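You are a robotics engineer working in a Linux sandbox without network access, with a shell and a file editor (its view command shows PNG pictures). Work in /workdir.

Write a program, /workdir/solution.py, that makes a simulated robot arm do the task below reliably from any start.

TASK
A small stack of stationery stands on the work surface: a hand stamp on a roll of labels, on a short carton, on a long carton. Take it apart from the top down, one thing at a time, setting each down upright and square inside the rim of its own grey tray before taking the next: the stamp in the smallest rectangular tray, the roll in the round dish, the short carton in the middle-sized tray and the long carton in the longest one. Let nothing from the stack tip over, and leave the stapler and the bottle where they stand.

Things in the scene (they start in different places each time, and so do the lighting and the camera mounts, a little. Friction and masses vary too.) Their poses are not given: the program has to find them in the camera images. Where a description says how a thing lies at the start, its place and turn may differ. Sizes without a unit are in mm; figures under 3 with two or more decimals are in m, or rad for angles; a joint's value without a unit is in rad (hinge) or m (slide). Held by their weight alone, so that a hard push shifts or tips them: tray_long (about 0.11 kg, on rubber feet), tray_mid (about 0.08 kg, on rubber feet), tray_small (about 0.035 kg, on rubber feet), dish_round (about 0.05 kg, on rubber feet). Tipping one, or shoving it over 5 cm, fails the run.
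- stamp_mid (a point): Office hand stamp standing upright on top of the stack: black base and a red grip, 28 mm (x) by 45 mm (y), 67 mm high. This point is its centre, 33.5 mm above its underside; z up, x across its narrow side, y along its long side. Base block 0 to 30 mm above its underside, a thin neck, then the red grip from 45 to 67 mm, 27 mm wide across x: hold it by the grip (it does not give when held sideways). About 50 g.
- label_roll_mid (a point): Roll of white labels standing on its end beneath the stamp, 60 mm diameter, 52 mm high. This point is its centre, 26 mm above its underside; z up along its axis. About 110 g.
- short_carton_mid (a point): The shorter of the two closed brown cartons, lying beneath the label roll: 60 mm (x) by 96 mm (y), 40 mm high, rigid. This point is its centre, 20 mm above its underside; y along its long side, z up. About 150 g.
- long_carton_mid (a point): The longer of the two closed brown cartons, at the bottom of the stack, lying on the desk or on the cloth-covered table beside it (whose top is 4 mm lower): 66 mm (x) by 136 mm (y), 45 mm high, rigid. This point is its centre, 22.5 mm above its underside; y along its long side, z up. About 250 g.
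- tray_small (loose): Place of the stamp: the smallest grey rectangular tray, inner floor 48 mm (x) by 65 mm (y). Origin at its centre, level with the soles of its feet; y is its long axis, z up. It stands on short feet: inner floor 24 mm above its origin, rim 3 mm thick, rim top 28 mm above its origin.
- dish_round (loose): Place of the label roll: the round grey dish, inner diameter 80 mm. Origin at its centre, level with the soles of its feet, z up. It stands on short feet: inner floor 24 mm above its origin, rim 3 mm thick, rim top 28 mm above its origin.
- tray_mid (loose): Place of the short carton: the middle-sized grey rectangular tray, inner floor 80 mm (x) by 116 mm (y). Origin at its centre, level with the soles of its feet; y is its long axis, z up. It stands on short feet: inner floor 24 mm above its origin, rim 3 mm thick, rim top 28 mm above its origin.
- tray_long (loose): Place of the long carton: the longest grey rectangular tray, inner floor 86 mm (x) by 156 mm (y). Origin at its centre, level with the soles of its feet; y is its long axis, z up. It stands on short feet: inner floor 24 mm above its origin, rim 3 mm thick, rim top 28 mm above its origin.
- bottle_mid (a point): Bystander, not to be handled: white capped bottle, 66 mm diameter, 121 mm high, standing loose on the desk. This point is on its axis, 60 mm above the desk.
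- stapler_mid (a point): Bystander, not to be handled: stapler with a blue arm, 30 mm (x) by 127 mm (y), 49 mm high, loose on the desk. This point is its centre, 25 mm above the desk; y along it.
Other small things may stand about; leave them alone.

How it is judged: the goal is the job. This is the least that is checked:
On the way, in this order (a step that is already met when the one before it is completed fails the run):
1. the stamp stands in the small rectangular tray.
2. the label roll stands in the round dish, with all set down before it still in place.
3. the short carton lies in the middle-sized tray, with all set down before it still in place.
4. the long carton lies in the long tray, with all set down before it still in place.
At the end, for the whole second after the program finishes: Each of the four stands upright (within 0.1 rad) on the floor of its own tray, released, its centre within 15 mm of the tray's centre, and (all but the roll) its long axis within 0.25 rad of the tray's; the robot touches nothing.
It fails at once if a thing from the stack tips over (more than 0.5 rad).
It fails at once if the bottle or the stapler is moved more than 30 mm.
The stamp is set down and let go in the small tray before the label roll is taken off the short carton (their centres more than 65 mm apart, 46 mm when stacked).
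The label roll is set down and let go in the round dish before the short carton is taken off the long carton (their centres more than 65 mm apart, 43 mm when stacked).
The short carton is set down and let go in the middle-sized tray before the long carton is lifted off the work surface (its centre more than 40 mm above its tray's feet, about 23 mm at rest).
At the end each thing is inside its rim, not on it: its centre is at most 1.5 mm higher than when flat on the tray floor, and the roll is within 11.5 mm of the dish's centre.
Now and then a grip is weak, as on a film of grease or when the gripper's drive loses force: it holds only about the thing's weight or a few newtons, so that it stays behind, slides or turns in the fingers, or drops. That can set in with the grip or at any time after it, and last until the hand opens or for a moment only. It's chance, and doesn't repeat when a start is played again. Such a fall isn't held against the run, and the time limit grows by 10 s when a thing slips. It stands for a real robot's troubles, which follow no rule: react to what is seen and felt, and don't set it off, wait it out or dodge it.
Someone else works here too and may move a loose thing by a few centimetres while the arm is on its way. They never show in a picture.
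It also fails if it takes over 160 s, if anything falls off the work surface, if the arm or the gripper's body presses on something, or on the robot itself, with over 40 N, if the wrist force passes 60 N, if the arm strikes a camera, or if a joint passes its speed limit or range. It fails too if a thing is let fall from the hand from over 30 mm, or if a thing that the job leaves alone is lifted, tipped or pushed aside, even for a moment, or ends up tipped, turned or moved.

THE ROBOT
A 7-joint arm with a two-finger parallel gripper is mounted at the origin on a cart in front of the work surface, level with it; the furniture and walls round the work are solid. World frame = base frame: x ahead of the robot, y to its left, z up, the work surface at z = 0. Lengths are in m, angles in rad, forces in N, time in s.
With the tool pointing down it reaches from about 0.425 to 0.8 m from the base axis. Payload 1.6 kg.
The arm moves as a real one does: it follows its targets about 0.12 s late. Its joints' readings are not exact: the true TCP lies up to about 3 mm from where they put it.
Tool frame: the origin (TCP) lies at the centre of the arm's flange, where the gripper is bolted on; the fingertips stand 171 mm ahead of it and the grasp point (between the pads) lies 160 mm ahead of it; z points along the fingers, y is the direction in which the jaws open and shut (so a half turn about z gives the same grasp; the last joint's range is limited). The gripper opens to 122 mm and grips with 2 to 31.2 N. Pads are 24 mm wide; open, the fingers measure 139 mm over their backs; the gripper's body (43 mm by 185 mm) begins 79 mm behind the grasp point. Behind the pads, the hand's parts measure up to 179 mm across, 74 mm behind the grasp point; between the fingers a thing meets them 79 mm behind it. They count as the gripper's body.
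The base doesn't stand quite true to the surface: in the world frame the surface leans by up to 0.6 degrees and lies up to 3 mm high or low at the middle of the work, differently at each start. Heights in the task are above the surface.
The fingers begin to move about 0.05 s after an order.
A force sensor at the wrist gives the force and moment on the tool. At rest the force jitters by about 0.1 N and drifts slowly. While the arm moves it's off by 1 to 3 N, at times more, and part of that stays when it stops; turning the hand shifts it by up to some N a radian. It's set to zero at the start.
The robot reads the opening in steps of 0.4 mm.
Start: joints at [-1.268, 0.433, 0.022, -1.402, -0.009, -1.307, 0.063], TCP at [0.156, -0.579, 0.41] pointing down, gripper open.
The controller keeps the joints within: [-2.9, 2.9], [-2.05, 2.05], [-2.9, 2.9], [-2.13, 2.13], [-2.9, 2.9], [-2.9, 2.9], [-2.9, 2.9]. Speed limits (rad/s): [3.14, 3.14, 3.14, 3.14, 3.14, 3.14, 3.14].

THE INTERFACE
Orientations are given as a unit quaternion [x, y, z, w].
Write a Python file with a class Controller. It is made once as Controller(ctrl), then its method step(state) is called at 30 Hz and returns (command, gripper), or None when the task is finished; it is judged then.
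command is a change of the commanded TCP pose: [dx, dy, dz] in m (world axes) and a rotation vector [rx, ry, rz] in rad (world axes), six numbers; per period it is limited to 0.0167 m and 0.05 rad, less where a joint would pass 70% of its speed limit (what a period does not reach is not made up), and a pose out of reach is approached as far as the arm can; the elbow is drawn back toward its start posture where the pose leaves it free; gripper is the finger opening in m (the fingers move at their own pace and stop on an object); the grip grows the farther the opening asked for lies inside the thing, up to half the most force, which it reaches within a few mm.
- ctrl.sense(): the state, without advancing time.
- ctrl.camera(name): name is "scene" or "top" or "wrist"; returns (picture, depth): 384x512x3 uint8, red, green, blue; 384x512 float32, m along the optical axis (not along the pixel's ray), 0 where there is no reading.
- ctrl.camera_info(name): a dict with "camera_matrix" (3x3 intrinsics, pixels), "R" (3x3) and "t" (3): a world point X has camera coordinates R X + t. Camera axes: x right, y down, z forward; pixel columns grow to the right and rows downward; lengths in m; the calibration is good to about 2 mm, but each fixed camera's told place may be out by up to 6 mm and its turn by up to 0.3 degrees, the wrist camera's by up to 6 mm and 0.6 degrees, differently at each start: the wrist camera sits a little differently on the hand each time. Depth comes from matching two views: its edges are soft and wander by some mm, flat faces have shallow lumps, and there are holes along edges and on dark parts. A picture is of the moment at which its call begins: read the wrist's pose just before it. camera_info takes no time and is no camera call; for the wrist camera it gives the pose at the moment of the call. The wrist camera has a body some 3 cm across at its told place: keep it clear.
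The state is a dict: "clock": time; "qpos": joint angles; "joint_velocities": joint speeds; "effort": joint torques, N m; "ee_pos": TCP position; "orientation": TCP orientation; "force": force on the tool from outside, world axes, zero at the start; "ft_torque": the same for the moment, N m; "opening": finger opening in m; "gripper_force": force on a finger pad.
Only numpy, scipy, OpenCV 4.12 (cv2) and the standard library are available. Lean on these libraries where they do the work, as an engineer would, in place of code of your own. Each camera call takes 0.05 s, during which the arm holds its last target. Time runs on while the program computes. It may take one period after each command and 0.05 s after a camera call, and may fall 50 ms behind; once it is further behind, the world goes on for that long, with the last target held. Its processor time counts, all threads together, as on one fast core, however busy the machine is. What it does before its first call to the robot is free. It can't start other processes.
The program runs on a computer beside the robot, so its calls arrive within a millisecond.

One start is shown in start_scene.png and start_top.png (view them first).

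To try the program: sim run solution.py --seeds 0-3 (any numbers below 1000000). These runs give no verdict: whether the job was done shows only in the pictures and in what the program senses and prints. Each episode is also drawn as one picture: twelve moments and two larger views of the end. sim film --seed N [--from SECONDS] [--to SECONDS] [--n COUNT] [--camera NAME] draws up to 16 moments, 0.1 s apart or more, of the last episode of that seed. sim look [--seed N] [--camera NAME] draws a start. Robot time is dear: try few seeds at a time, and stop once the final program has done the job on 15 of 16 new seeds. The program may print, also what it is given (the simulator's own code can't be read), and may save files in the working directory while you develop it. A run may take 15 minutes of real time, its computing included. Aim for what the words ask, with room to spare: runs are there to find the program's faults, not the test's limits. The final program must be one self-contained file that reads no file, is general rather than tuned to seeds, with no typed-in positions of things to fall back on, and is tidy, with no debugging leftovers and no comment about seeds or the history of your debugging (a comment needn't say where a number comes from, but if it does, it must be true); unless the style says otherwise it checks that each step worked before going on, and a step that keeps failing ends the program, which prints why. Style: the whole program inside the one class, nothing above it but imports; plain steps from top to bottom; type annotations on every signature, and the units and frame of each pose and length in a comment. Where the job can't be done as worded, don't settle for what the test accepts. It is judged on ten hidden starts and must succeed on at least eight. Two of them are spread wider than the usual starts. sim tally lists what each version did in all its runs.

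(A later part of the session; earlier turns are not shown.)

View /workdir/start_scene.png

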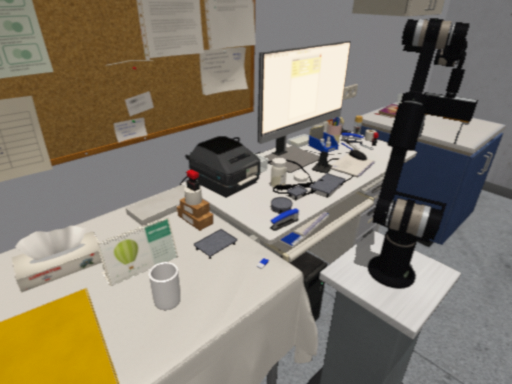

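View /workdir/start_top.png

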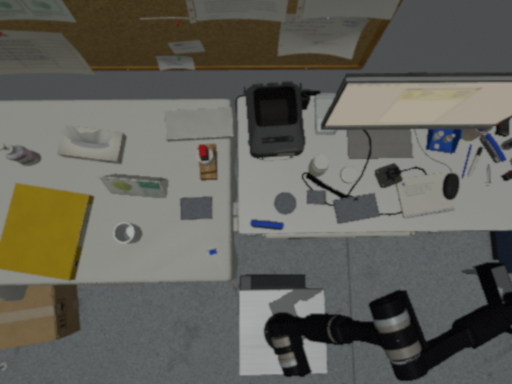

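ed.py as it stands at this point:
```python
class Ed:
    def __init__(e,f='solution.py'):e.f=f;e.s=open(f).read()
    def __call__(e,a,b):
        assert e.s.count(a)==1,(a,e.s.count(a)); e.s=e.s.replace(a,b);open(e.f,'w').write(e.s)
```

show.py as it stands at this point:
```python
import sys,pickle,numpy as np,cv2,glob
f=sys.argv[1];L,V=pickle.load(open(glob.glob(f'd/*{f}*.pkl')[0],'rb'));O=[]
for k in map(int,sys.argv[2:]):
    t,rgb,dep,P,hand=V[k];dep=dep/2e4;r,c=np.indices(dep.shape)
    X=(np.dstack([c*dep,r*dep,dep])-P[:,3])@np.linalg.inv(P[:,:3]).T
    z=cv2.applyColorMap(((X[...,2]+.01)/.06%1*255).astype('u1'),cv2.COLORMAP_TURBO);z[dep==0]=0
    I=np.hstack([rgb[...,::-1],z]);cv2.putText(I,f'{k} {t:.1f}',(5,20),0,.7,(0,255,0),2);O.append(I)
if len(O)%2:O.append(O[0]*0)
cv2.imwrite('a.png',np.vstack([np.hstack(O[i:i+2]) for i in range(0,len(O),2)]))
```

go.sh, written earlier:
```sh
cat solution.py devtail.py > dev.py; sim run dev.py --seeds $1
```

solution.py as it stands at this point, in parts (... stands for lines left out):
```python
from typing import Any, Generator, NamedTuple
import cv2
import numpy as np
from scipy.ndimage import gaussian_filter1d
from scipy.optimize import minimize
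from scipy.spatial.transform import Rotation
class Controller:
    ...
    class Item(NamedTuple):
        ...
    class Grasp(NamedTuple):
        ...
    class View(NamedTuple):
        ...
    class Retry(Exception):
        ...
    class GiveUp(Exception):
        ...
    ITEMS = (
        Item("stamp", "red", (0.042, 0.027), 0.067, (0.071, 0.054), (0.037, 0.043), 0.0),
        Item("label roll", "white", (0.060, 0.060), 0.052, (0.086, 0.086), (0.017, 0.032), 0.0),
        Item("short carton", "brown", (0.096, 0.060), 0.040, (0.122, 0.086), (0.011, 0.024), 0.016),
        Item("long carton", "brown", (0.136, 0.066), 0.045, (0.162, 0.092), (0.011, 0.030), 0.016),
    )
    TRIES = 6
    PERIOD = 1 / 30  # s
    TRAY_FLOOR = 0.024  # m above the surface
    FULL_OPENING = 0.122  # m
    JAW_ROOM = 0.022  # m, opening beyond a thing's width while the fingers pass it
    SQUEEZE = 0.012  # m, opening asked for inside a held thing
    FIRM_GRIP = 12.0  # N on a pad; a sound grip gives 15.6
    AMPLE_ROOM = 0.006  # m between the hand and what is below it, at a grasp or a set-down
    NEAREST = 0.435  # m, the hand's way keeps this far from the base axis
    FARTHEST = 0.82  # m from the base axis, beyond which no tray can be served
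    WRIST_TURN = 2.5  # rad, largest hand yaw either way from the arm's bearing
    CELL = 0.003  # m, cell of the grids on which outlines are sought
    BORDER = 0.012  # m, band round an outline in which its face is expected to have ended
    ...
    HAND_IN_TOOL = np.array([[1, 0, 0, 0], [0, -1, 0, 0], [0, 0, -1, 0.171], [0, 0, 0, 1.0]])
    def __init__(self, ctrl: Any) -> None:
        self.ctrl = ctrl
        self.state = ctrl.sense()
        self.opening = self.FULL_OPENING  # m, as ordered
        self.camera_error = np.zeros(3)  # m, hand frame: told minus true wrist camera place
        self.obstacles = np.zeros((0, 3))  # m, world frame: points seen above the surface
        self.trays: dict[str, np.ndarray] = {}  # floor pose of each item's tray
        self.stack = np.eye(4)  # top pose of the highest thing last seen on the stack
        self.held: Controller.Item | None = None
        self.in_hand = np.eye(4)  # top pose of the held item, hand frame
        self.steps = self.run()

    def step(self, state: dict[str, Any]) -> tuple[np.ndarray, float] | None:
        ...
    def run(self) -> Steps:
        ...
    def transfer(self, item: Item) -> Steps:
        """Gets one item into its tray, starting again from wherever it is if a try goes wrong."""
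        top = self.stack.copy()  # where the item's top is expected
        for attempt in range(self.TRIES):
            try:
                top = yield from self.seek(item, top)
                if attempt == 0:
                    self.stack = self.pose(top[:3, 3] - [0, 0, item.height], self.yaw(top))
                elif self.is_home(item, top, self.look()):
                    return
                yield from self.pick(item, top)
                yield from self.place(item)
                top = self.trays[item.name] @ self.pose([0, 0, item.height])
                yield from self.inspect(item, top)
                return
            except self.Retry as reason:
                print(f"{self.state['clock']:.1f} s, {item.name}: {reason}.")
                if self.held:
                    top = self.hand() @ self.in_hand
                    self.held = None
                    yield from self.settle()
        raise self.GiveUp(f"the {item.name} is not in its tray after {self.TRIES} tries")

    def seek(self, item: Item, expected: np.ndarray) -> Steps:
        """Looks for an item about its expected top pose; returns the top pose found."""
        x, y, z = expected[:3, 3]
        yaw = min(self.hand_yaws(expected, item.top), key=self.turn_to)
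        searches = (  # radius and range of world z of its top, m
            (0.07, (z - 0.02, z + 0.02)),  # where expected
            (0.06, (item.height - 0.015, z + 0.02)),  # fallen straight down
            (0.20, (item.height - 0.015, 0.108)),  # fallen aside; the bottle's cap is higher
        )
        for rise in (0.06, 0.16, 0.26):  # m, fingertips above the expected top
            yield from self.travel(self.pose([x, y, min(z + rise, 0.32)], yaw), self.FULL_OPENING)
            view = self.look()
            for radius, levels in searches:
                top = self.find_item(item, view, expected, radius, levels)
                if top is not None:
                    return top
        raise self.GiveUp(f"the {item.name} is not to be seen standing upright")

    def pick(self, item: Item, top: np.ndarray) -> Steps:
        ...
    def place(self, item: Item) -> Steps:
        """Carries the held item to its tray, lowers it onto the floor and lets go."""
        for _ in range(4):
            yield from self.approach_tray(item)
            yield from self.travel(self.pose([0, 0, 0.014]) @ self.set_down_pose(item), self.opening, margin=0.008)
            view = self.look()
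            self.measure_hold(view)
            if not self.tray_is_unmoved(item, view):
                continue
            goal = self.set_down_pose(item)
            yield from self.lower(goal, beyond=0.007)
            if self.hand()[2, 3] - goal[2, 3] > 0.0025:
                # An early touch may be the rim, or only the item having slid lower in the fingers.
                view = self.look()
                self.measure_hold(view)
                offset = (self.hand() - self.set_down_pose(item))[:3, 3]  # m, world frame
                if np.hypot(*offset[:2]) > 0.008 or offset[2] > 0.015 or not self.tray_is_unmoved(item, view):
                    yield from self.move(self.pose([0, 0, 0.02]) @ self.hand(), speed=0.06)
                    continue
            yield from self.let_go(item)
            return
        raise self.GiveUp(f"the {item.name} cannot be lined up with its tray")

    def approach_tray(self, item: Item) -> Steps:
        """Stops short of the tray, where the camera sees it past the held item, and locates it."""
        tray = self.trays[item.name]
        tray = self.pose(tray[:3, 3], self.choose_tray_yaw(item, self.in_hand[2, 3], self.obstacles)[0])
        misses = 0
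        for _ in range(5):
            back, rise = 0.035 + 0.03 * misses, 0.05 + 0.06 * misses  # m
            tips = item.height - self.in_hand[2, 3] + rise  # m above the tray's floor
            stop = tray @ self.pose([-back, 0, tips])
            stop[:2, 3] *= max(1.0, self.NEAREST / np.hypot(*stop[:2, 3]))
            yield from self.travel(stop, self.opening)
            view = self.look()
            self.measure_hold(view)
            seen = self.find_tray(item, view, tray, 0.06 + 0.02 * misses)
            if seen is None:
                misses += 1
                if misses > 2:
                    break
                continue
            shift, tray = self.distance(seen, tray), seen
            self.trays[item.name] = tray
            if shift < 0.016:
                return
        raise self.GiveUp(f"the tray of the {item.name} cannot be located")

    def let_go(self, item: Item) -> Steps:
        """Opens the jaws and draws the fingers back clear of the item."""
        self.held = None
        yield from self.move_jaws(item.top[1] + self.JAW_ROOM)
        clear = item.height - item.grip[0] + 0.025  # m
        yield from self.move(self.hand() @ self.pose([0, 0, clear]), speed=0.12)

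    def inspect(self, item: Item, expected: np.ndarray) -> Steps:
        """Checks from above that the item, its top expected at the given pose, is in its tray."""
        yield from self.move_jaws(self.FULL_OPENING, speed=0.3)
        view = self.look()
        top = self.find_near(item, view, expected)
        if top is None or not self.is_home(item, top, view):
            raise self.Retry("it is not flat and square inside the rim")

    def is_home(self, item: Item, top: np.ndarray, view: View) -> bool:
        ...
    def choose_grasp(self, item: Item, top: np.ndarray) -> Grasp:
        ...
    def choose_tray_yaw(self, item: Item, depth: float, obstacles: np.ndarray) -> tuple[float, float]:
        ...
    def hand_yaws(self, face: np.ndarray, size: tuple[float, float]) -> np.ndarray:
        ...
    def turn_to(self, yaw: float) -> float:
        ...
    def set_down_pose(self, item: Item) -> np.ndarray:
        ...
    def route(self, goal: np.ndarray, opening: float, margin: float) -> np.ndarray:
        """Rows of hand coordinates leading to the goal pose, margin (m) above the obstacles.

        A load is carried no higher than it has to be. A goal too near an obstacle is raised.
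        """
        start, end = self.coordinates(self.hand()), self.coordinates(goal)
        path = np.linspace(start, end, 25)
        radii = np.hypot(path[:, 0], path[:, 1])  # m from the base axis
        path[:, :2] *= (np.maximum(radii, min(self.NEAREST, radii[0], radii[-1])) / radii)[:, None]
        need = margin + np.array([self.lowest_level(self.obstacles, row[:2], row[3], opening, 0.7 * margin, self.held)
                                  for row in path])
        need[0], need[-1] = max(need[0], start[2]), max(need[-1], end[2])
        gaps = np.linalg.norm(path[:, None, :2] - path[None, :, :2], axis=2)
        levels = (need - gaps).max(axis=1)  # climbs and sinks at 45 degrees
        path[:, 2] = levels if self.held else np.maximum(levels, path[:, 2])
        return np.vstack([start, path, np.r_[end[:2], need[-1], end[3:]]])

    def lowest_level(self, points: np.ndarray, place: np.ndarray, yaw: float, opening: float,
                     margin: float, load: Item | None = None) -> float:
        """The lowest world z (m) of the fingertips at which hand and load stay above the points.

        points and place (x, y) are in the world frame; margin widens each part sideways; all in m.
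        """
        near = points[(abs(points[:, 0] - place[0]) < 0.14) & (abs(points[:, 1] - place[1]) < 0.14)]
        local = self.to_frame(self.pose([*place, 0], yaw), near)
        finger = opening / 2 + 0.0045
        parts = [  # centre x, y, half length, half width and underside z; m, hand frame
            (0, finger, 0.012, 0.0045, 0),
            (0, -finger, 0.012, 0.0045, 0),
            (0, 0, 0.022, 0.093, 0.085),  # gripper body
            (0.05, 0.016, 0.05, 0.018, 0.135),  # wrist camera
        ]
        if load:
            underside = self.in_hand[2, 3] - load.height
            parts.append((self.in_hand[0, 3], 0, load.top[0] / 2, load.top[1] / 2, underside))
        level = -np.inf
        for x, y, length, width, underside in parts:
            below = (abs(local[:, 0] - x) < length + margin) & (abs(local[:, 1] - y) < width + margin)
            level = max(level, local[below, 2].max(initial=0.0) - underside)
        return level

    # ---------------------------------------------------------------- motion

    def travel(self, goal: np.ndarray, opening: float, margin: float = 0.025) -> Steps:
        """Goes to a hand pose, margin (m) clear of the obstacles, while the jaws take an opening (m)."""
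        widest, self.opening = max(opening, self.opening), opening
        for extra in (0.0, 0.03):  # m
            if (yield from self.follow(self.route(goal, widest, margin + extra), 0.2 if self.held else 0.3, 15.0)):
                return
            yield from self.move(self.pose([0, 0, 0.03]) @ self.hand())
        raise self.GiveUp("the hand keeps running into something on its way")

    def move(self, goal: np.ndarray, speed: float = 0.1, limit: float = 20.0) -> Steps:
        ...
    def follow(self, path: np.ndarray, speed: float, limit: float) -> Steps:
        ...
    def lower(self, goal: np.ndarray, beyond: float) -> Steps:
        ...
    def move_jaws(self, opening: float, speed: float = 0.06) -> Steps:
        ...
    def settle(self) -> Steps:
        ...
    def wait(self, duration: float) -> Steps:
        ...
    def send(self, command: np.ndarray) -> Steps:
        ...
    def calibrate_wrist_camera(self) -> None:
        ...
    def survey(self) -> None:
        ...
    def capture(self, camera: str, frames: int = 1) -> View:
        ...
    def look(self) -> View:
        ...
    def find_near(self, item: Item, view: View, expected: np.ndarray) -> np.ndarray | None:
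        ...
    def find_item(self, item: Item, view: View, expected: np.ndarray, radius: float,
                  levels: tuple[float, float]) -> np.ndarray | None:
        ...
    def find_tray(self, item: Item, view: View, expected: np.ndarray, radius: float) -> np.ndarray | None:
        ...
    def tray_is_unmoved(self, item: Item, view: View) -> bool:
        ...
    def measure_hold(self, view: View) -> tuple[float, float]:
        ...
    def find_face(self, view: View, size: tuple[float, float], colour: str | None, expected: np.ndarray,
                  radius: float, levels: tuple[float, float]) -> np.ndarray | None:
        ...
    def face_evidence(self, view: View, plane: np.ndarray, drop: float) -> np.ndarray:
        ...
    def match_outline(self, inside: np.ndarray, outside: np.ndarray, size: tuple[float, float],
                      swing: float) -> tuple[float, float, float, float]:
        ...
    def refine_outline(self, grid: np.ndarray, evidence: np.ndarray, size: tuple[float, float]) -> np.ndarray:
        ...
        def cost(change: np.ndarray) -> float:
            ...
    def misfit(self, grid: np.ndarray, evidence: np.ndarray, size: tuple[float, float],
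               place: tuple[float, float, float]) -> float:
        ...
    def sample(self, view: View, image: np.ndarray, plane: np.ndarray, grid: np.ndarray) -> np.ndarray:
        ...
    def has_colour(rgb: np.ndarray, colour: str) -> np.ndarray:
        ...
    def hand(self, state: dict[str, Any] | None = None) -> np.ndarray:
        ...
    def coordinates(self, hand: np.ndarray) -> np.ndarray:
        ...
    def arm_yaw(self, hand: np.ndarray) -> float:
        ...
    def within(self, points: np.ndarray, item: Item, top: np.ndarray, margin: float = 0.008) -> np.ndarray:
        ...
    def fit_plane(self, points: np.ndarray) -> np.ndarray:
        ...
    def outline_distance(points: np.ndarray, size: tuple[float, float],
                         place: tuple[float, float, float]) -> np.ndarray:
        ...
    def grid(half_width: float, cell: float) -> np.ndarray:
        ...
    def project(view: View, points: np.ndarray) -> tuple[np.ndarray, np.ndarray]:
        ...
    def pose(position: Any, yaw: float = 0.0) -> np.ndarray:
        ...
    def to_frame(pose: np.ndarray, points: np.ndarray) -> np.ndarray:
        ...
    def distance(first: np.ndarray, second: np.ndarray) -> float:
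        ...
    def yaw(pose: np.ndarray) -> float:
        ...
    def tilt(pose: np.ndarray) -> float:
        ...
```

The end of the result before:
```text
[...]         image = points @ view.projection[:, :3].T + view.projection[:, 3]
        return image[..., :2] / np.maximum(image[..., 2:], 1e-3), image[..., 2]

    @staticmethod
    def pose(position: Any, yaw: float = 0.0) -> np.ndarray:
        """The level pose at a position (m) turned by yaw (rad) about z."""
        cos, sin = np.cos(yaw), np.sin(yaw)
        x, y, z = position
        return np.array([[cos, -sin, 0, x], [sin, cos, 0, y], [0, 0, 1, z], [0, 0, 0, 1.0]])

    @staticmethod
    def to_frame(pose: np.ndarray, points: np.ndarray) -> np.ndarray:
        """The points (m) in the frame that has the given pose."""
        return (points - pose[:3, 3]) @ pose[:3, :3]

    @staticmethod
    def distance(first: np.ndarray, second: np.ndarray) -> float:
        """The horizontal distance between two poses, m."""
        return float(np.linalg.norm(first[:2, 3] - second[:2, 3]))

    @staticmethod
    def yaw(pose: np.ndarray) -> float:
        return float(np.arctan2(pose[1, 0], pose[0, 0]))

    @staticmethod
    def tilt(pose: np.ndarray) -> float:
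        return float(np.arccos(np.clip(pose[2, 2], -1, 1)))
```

```bash
cd /workdir; python3 - <<'E'
from ed import Ed
R=Ed()
R("""        yield from self.move_jaws(self.FULL_OPENING, speed=0.3)
        view = self.look()""","""        view = self.look()""")
R("yield from self.inspect(item, top)","self.inspect(item, top)")
R("def inspect(self, item: Item, expected: np.ndarray) -> Steps:","def inspect(self, item: Item, expected: np.ndarray) -> None:")
R("""                    self.held = None
                    yield from self.settle()
""","""                    self.held = None
                    yield from self.move_jaws(item.top[1] + self.JAW_ROOM)
""")
a=R.s.index("    def travel(");b=R.s.index("    def move(")
R(R.s[a:b],'''    def travel(self, goal: np.ndarray, opening: float, margin: float = 0.028) -> Steps:
        """Goes to a hand pose, margin (m) clear of the obstacles, and brings the jaws to an opening (m)."""
        widest, self.opening = max(opening, self.opening), min(opening, self.opening)
        speed = 0.2 if self.held else 0.3  # m/s
        for extra in (0.0, 0.03):  # m
            if (yield from self.follow(self.route(goal, widest, margin + extra), speed, 15.0)):
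                break
            yield from self.move(self.pose([0, 0, 0.03]) @ self.hand())
        else:
            raise self.GiveUp("the hand keeps running into something on its way")
        if opening > self.opening:  # only now, where the route has left room for it
            yield from self.move_jaws(opening, speed=0.3)

''')
R("""        need = margin + np.array([self.lowest_level(self.obstacles, row[:2], row[3], opening, 0.7 * margin, self.held)
                                  for row in path])
""","""        need = margin + np.array([  # m, world z of the fingertips
            self.lowest_level(self.obstacles, row[:2], row[3], opening, margin - 0.003, self.held) for row in path])
""")
R("near = points[(abs(points[:, 0] - place[0]) < 0.14) & (abs(points[:, 1] - place[1]) < 0.14)]","near = points[(abs(points[:, 0] - place[0]) < 0.17) & (abs(points[:, 1] - place[1]) < 0.17)]")
R("stop = tray @ self.pose([-back, 0, tips])","stop = tray @ self.pose([-back - self.in_hand[0, 3], 0, tips])")
R("  # top pose of the highest thing last seen on the stack","  # top pose expected of the next thing on the stack")
E
rm d/r*; sh go.sh 2,16,17,18; sed -n 285,470p solution.py
```

```text
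seed 2: ran (72.33 s, 2.43 s of it while the program computed)
  peaks (forces smoothed over 0.04 s; joint_speed as a share of its limit): {'wrist_N': 8.84, 'joint_speed': 0.4}; upsets: ['tray_small was moved 19 mm at 14.2 s']
  printed:
    log r24079_2285
      home 21.1 stamp True [-0.  -0.9 -0.8] 0.012
      home 36.6 label roll True [-0.3  0.3 -4.4] -0.000
      home 54.2 short carton True [ 0.7 -1.2 -0. ] 0.002
      home 70.8 long carton True [ 1.3 -0.9 -0.4] -0.001
    Done: all four things were seen standing in their trays.
seed 16: ran (74.25 s, 2.57 s of it while the program computed)
  peaks (forces smoothed over 0.04 s; joint_speed as a share of its limit): {'wrist_N': 6.55, 'joint_speed': 0.4}; upsets: ['tray_small was moved 20 mm at 13.9 s']
  printed:
    log r24086_2287
      home 23.5 stamp True [-1.2 -1.7 -1. ] -0.004
      home 41.3 label roll True [-0.   0.6 -4.5] 0.000
      home 56.6 short carton True [-0.3  0.1 -0.1] 0.004
      home 72.7 long carton True [ 0.6 -0.7 -0.4] 0.006
    Done: all four things were seen standing in their trays.
seed 17: ran (69.06 s, 2.19 s of it while the program computed)
  peaks (forces smoothed over 0.04 s; joint_speed as a share of its limit): {'wrist_N': 7.98, 'joint_speed': 0.38}
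  printed:
    log r24085_2289
      home 19.1 stamp True [-0.1 -1.  -0.9] -0.009
      home 34.8 label roll True [-0.3  0.3 -4.4] 0.000
      home 50.8 short carton True [ 0.7 -1.5 -0. ] 0.009
      home 67.6 long carton True [ 1.5 -1.3 -0.3] 0.002
    Done: all four things were seen standing in their trays.
seed 18: ran (50.63 s, 1.78 s of it while the program computed)
  peaks (forces smoothed over 0.04 s; joint_speed as a share of its limit): {'wrist_N': 7.31, 'joint_speed': 0.23}; upsets: ['tray_small was moved 35 mm at 12.5 s']
  printed:
    log r24088_2290
      home 20.1 stamp True [-1.  -0.9 -0.6] 0.014
      force drop 26.04 label roll 8.882094472646713
    30.1 s, label roll: the grip was weak.
    Stopped: the label roll cannot be lined up with its tray.
seed 2 drawn, picture: /workdir/pics/film_43_2.png
seed 16 drawn, picture: /workdir/pics/film_43_16.png
seed 17 drawn, picture: /workdir/pics/film_43_17.png
seed 18 drawn, picture: /workdir/pics/film_43_18.png
4 run
        """The hand's yaw for setting down, and the room (m) it leaves above the obstacles.

        depth (m) is how far the fingertips are below the item's top; obstacles are world points (m).
        """
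        tray = self.trays[item.name]
        others = obstacles[obstacles[:, 2] > tray[2, 3] + 0.012]
        tips = tray[2, 3] + item.height - depth  # m, world z
        options = []
        for yaw in self.hand_yaws(tray, item.tray):
            floor = self.lowest_level(others, tray[:2, 3], yaw, item.top[1] + self.JAW_ROOM, 0.008)
            room = min(tips - floor, self.AMPLE_ROOM)
            options.append((100 * room - 0.05 * self.turn_to(yaw), yaw, room))
        return max(options)[1:]

    def hand_yaws(self, face: np.ndarray, size: tuple[float, float]) -> np.ndarray:
        """The hand yaws within the wrist's range that put the jaws across a face of this size (m)."""
        bearing = np.arctan2(face[1, 3], face[0, 3])
        spacing = np.pi / 8 if size[0] == size[1] else np.pi
        yaws = self.yaw(face) + spacing * np.arange(-16, 17)
        return yaws[abs(yaws - bearing) < self.WRIST_TURN]

    def turn_to(self, yaw: float) -> float:
        """How far (rad) the hand has to turn to reach this yaw."""
        return abs(yaw - self.arm_yaw(self.hand()))

    def set_down_pose(self, item: Item) -> np.ndarray:
        """The hand pose at which the held item stands centred on its tray's floor."""
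        return self.trays[item.name] @ self.pose([0, 0, item.height]) @ np.linalg.inv(self.in_hand)

    def route(self, goal: np.ndarray, opening: float, margin: float) -> np.ndarray:
        """Rows of hand coordinates leading to the goal pose, margin (m) above the obstacles.

        A load is carried no higher than it has to be. A goal too near an obstacle is raised.
        """
        start, end = self.coordinates(self.hand()), self.coordinates(goal)
        path = np.linspace(start, end, 25)
        radii = np.hypot(path[:, 0], path[:, 1])  # m from the base axis
        path[:, :2] *= (np.maximum(radii, min(self.NEAREST, radii[0], radii[-1])) / radii)[:, None]
        need = margin + np.array([  # m, world z of the fingertips
            self.lowest_level(self.obstacles, row[:2], row[3], opening, margin - 0.003, self.held) for row in path])
        need[0], need[-1] = max(need[0], start[2]), max(need[-1], end[2])
        gaps = np.linalg.norm(path[:, None, :2] - path[None, :, :2], axis=2)
        levels = (need - gaps).max(axis=1)  # climbs and sinks at 45 degrees
        path[:, 2] = levels if self.held else np.maximum(levels, path[:, 2])
        return np.vstack([start, path, np.r_[end[:2], need[-1], end[3:]]])

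    def lowest_level(self, points: np.ndarray, place: np.ndarray, yaw: float, opening: float,
                     margin: float, load: Item | None = None) -> float:
        """The lowest world z (m) of the fingertips at which hand and load stay above the points.

        points and place (x, y) are in the world frame; margin widens each part sideways; all in m.
        """
        near = points[(abs(points[:, 0] - place[0]) < 0.17) & (abs(points[:, 1] - place[1]) < 0.17)]
        local = self.to_frame(self.pose([*place, 0], yaw), near)
        finger = opening / 2 + 0.0045
        parts = [  # centre x, y, half length, half width and underside z; m, hand frame
            (0, finger, 0.012, 0.0045, 0),
            (0, -finger, 0.012, 0.0045, 0),
            (0, 0, 0.022, 0.093, 0.085),  # gripper body
            (0.05, 0.016, 0.05, 0.018, 0.135),  # wrist camera
        ]
        if load:
            underside = self.in_hand[2, 3] - load.height
            parts.append((self.in_hand[0, 3], 0, load.top[0] / 2, load.top[1] / 2, underside))
        level = -np.inf
        for x, y, length, width, underside in parts:
            below = (abs(local[:, 0] - x) < length + margin) & (abs(local[:, 1] - y) < width + margin)
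            level = max(level, local[below, 2].max(initial=0.0) - underside)
        return level

    # ---------------------------------------------------------------- motion

    def travel(self, goal: np.ndarray, opening: float, margin: float = 0.028) -> Steps:
        """Goes to a hand pose, margin (m) clear of the obstacles, and brings the jaws to an opening (m)."""
        widest, self.opening = max(opening, self.opening), min(opening, self.opening)
        speed = 0.2 if self.held else 0.3  # m/s
        for extra in (0.0, 0.03):  # m
            if (yield from self.follow(self.route(goal, widest, margin + extra), speed, 15.0)):
                break
            yield from self.move(self.pose([0, 0, 0.03]) @ self.hand())
        else:
            raise self.GiveUp("the hand keeps running into something on its way")
        if opening > self.opening:  # only now, where the route has left room for it
            yield from self.move_jaws(opening, speed=0.3)

    def move(self, goal: np.ndarray, speed: float = 0.1, limit: float = 20.0) -> Steps:
        """Moves straight to a hand pose at speed (m/s); returns False if stopped by limit (N)."""
        path = np.array([self.coordinates(self.hand()), self.coordinates(goal)])
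        return (yield from self.follow(path, speed, limit))

    def follow(self, path: np.ndarray, speed: float, limit: float) -> Steps:
        """Runs smoothly through rows of hand coordinates; returns False if stopped by limit (N)."""
        legs = np.diff(path, axis=0)
        turn_rate = 1.0 if self.held else 1.3  # rad/s
        durations = np.hypot(np.linalg.norm(legs[:, :3], axis=1) / speed,
                             np.linalg.norm(legs[:, 3:], axis=1) / turn_rate)
        times = np.r_[0, np.cumsum(durations + 1e-6)]
        ease = 2.0 if speed < 0.15 else 3.5  # periods
        ticks = np.arange(-2.5 * ease, times[-1] / self.PERIOD + 2.5 * ease + 1) * self.PERIOD
        rows = np.column_stack([np.interp(ticks, times, column) for column in path.T])
        rows = gaussian_filter1d(rows, ease, axis=0, mode="nearest", truncate=2.0)
        turns = Rotation.from_euler("ZYX", rows[:, 3:])
        flanges = rows[:, :3] + turns.apply([0, 0, self.HAND_IN_TOOL[2, 3]])
        commands = np.hstack([np.diff(flanges, axis=0), (turns[1:] * turns[:-1].inv()).as_rotvec()])
        resting_force = self.state["force"].copy()
        for command in commands:
            yield from self.send(command)
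            if np.linalg.norm(self.state["force"] - resting_force) > limit:
                for _ in range(4):  # take back what the arm has not yet followed
                    yield from self.send(-command)
                yield from self.settle()
                return False
        yield from self.settle()
        return True

    def lower(self, goal: np.ndarray, beyond: float) -> Steps:
        """Creeps down until the load is felt to rest or the hand is beyond (m) below the goal pose."""
        resting = []
        for _ in range(3):
            yield from self.send(np.zeros(6))
            resting.append(self.state["force"][2])
        for _ in range(120):
            error = goal[:3, 3] - self.hand()[:3, 3]  # m, world frame
            if self.state["force"][2] - np.mean(resting) > 3.0 or error[2] > beyond:
                break
            sink = 0.0006 if error[2] < -0.008 else 0.00025  # m per period
            yield from self.send(np.r_[np.clip(0.08 * error[:2], -0.0005, 0.0005), -sink, 0, 0, 0])
        for _ in range(3):  # take back what the arm has not yet followed
            yield from self.send(np.r_[0, 0, 0.00025, 0, 0, 0])
        yield from self.wait(0.15)

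    def move_jaws(self, opening: float, speed: float = 0.06) -> Steps:
        """Takes the ordered opening (m) to a new value at speed (m/s) and waits for the fingers."""
        count = int(abs(opening - self.opening) / speed / self.PERIOD) + 2
        for self.opening in np.linspace(self.opening, opening, count)[1:]:
            yield from self.send(np.zeros(6))
        for _ in range(15):
            before = self.state["opening"]
            yield from self.wait(0.1)
            if abs(self.state["opening"] - before) < 0.0005:
                break

    def settle(self) -> Steps:
        """Waits until the arm has caught up with its target."""
        places = []
        while len(places) < 6 or (len(places) < 20 and np.ptp(places[-4:], axis=0).max() > 0.0004):
            yield from self.send(np.zeros(6))
            places.append(self.hand()[:3, 3])

    def wait(self, duration: float) -> Steps:
        for _ in range(round(duration / self.PERIOD)):
            yield from self.send(np.zeros(6))

    def send(self, command: np.ndarray) -> Steps:
        """Gives one period's command (m and rad, world axes) and checks that the load is still there."""
        yield command, float(self.opening)
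        if self.held and self.state["opening"] < self.held.top[1] - self.SQUEEZE / 2:
            raise self.Retry("it was lost from the fingers")

    # ---------------------------------------------------------------- seeing

    def calibrate_wrist_camera(self) -> None:
        """Finds the wrist camera's offset from where it sees the two open pads."""
        view = self.capture("wrist")
        points = self.to_frame(view.hand, view.points[(view.depth > 0) & (view.depth < 0.2)])
        corners = []  # m, hand frame: front face, inner face and tip of each pad
        for side in (-1, 1):
            pad = points[(side * points[:, 1] > 0.04) & (points[:, 2] < 0.041)]
            middle = pad[pad[:, 2] > 0.011]
            if len(middle) < 200:
                raise self.GiveUp("the wrist camera does not see the fingers")
            x = np.percentile(middle[:, 0], 90)
            y = np.median(middle[middle[:, 0] < x - 0.006, 1])
            inner = pad[(abs(pad[:, 1] - y) < 0.001) & (abs(pad[:, 0] - x + 0.012) < 0.012)]
            corners.append([x, y, np.percentile(inner[:, 2], 1)])
        self.camera_error = np.mean(corners, axis=0) - [0.012, 0, 0.0045]

    def survey(self) -> None:
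        """Finds the stack, the trays and the obstacles roughly, from the overhead camera."""
        view = self.capture("top", frames=3)
        points, rgb = view.points, view.rgb.astype(np.float32)
        radii = np.hypot(points[..., 0], points[..., 1])  # m from the base axis
        ahead = (view.depth > 0) & (points[..., 0] > 0.2) & (radii < self.FARTHEST + 0.08)
        in_reach = ahead & (radii < self.FARTHEST)
        on_surface = in_reach & (abs(points[..., 2]) < 0.02)
        for tolerance in (0.012, 0.008, 0.006):
```

```bash
cd /workdir; awk '$1>33' d/*2290.txt; python3 show.py 2290 21 22 23 24
```

View /workdir/a.png

```text
  34.2 move True 1.6s [490.7  98.9 104. ] -1.29 zmax 164 err [-0.1  0.3 -0.2  0.6] n 19509
  34.2  v17 find white [490.7  99.2 139.4] y-1.29 t0.004 d [-0.   0.2  0.4] mf [0.] 44ms
  34.9 jaws 59.8 15.6N
  35.9 move True 1.0s [490.6  98.9 115.8] -1.29 zmax 116 err [-0.2  0.1 -0.4  0.8] n 19313
  35.9  v18 find white [490.3  99.2 151. ] y-1.29 t0.003 d [-0.1  0.2  0.6] mf [0.2] 44ms
  35.9  hold [-0.2 -0.  35.6] y0.00 t0.000 [0.6 0.1]
  38.5 move True 2.6s [607.7 303.7  90.4] -1.18 zmax 134 err [ 0.1  0.1  0.2 -1.1] n 19326
  38.5  v19 find white [607.7 303.9 126.1] y-1.18 t0.003 d [-0.  -0.1 -0.1] mf [0.1] 38ms
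  38.5  hold [-0.2 -0.1 35.5] y0.00 t0.001 [0.1 0.6]
  38.5  v19 find tray [616.6 269.1  24.1] y-1.18 t0.006 d [-4.4 -2.5  0.1] mf [6.1] 34ms
  40.1 move True 1.6s [616.7 269.   54.6] -1.18 zmax 91 err [0.1 0.6 0.2 1.8] n 19697
  40.1  v20 find white [616.8 269.7  90.3] y-1.18 t0.004 d [ 0.1 -0.1 -0. ] mf [0.1] 36ms
  40.1  hold [-0.1 -0.  35.4] y0.00 t0.001 [0.  0.2]
  40.1  unmoved False [-6.4  0.1  0. ] []
  41.6 move True 1.5s [603.2 301.4  90.6] -1.18 zmax 91 err [-0.5 -0.1 -0.4 -0.4] n 19712
  41.6  v21 find white [602.7 301.4 125.7] y-1.18 t0.003 d [-0.  0.  0.] mf [0.] 38ms
  41.6  hold [-0.1 -0.  35.5] y0.00 t0.001 [0.  1.3]
  41.6  v21 find tray [616.5 269.2  24.1] y-1.18 t0.006 d [-0.1  0.   0. ] mf [8.4] 36ms
  43.2 move True 1.6s [616.6 269.1  54.6] -1.18 zmax 90 err [ 0.7 -1.2  0.3 -1.3] n 19744
  43.2  v22 find white [617.3 268.   90.4] y-1.18 t0.004 d [0.1 0.  0. ] mf [0.4] 43ms
  43.2  hold [-0.1  0.1 35.5] y0.00 t0.000 [0. 0.]
  43.2  unmoved False [-4.2  0.4  0. ] [100.]
  44.6 move True 1.5s [603.2 301.4  90.6] -1.18 zmax 91 err [-1.   2.3  0.   3.8] n 19749
  44.6  v23 find white [602.2 303.8 126.1] y-1.17 t0.004 d [-0. -0. -0.] mf [0.1] 44ms
  44.6  hold [-0.   0.  35.5] y0.00 t0.000 [0.  0.3]
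  44.6  v23 find tray [616.6 269.2  24.1] y-1.18 t0.006 d [0.1 0.  0. ] mf [7.3] 45ms
  46.2 move True 1.6s [616.6 269.1  54.6] -1.18 zmax 91 err [ 1.5 -3.3  0.  -6.3] n 19764
  46.2  v24 find white [618.  266.   90.1] y-1.18 t0.003 d [-0.1  0.1 -0. ] mf [0.4] 39ms
  46.2  hold [-0.2  0.  35.5] y0.00 t0.000 [0.  0.3]
  46.2  unmoved False [-5.2  0.7  0. ] [100.]
  47.6 move True 1.4s [603.3 301.4  90.6] -1.18 zmax 91 err [-1.3  2.7 -0.5  5.5] n 19771
  47.6  v25 find white [601.9 304.1 125.6] y-1.17 t0.004 d [ 0.  -0.2  0. ] mf [0.1] 52ms
  47.6  hold [-0.  -0.  35.5] y0.00 t0.000 [0.  0.5]
  47.6  v25 find tray [616.5 269.2  24.1] y-1.18 t0.005 d [-0.1 -0.  -0. ] mf [6.2] 56ms
  49.2 move True 1.6s [616.5 269.2  54.6] -1.18 zmax 90 err [ 1.2 -2.3  0.5 -4. ] n 19780
  49.2  v26 find white [617.7 267.   90.5] y-1.18 t0.005 d [ 0.   0.1 -0. ] mf [0.4] 50ms
  49.2  hold [-0.1  0.  35.5] y0.00 t0.000 [0.  0.1]
  49.2  unmoved False [-6.2  0.7  0. ] []
```

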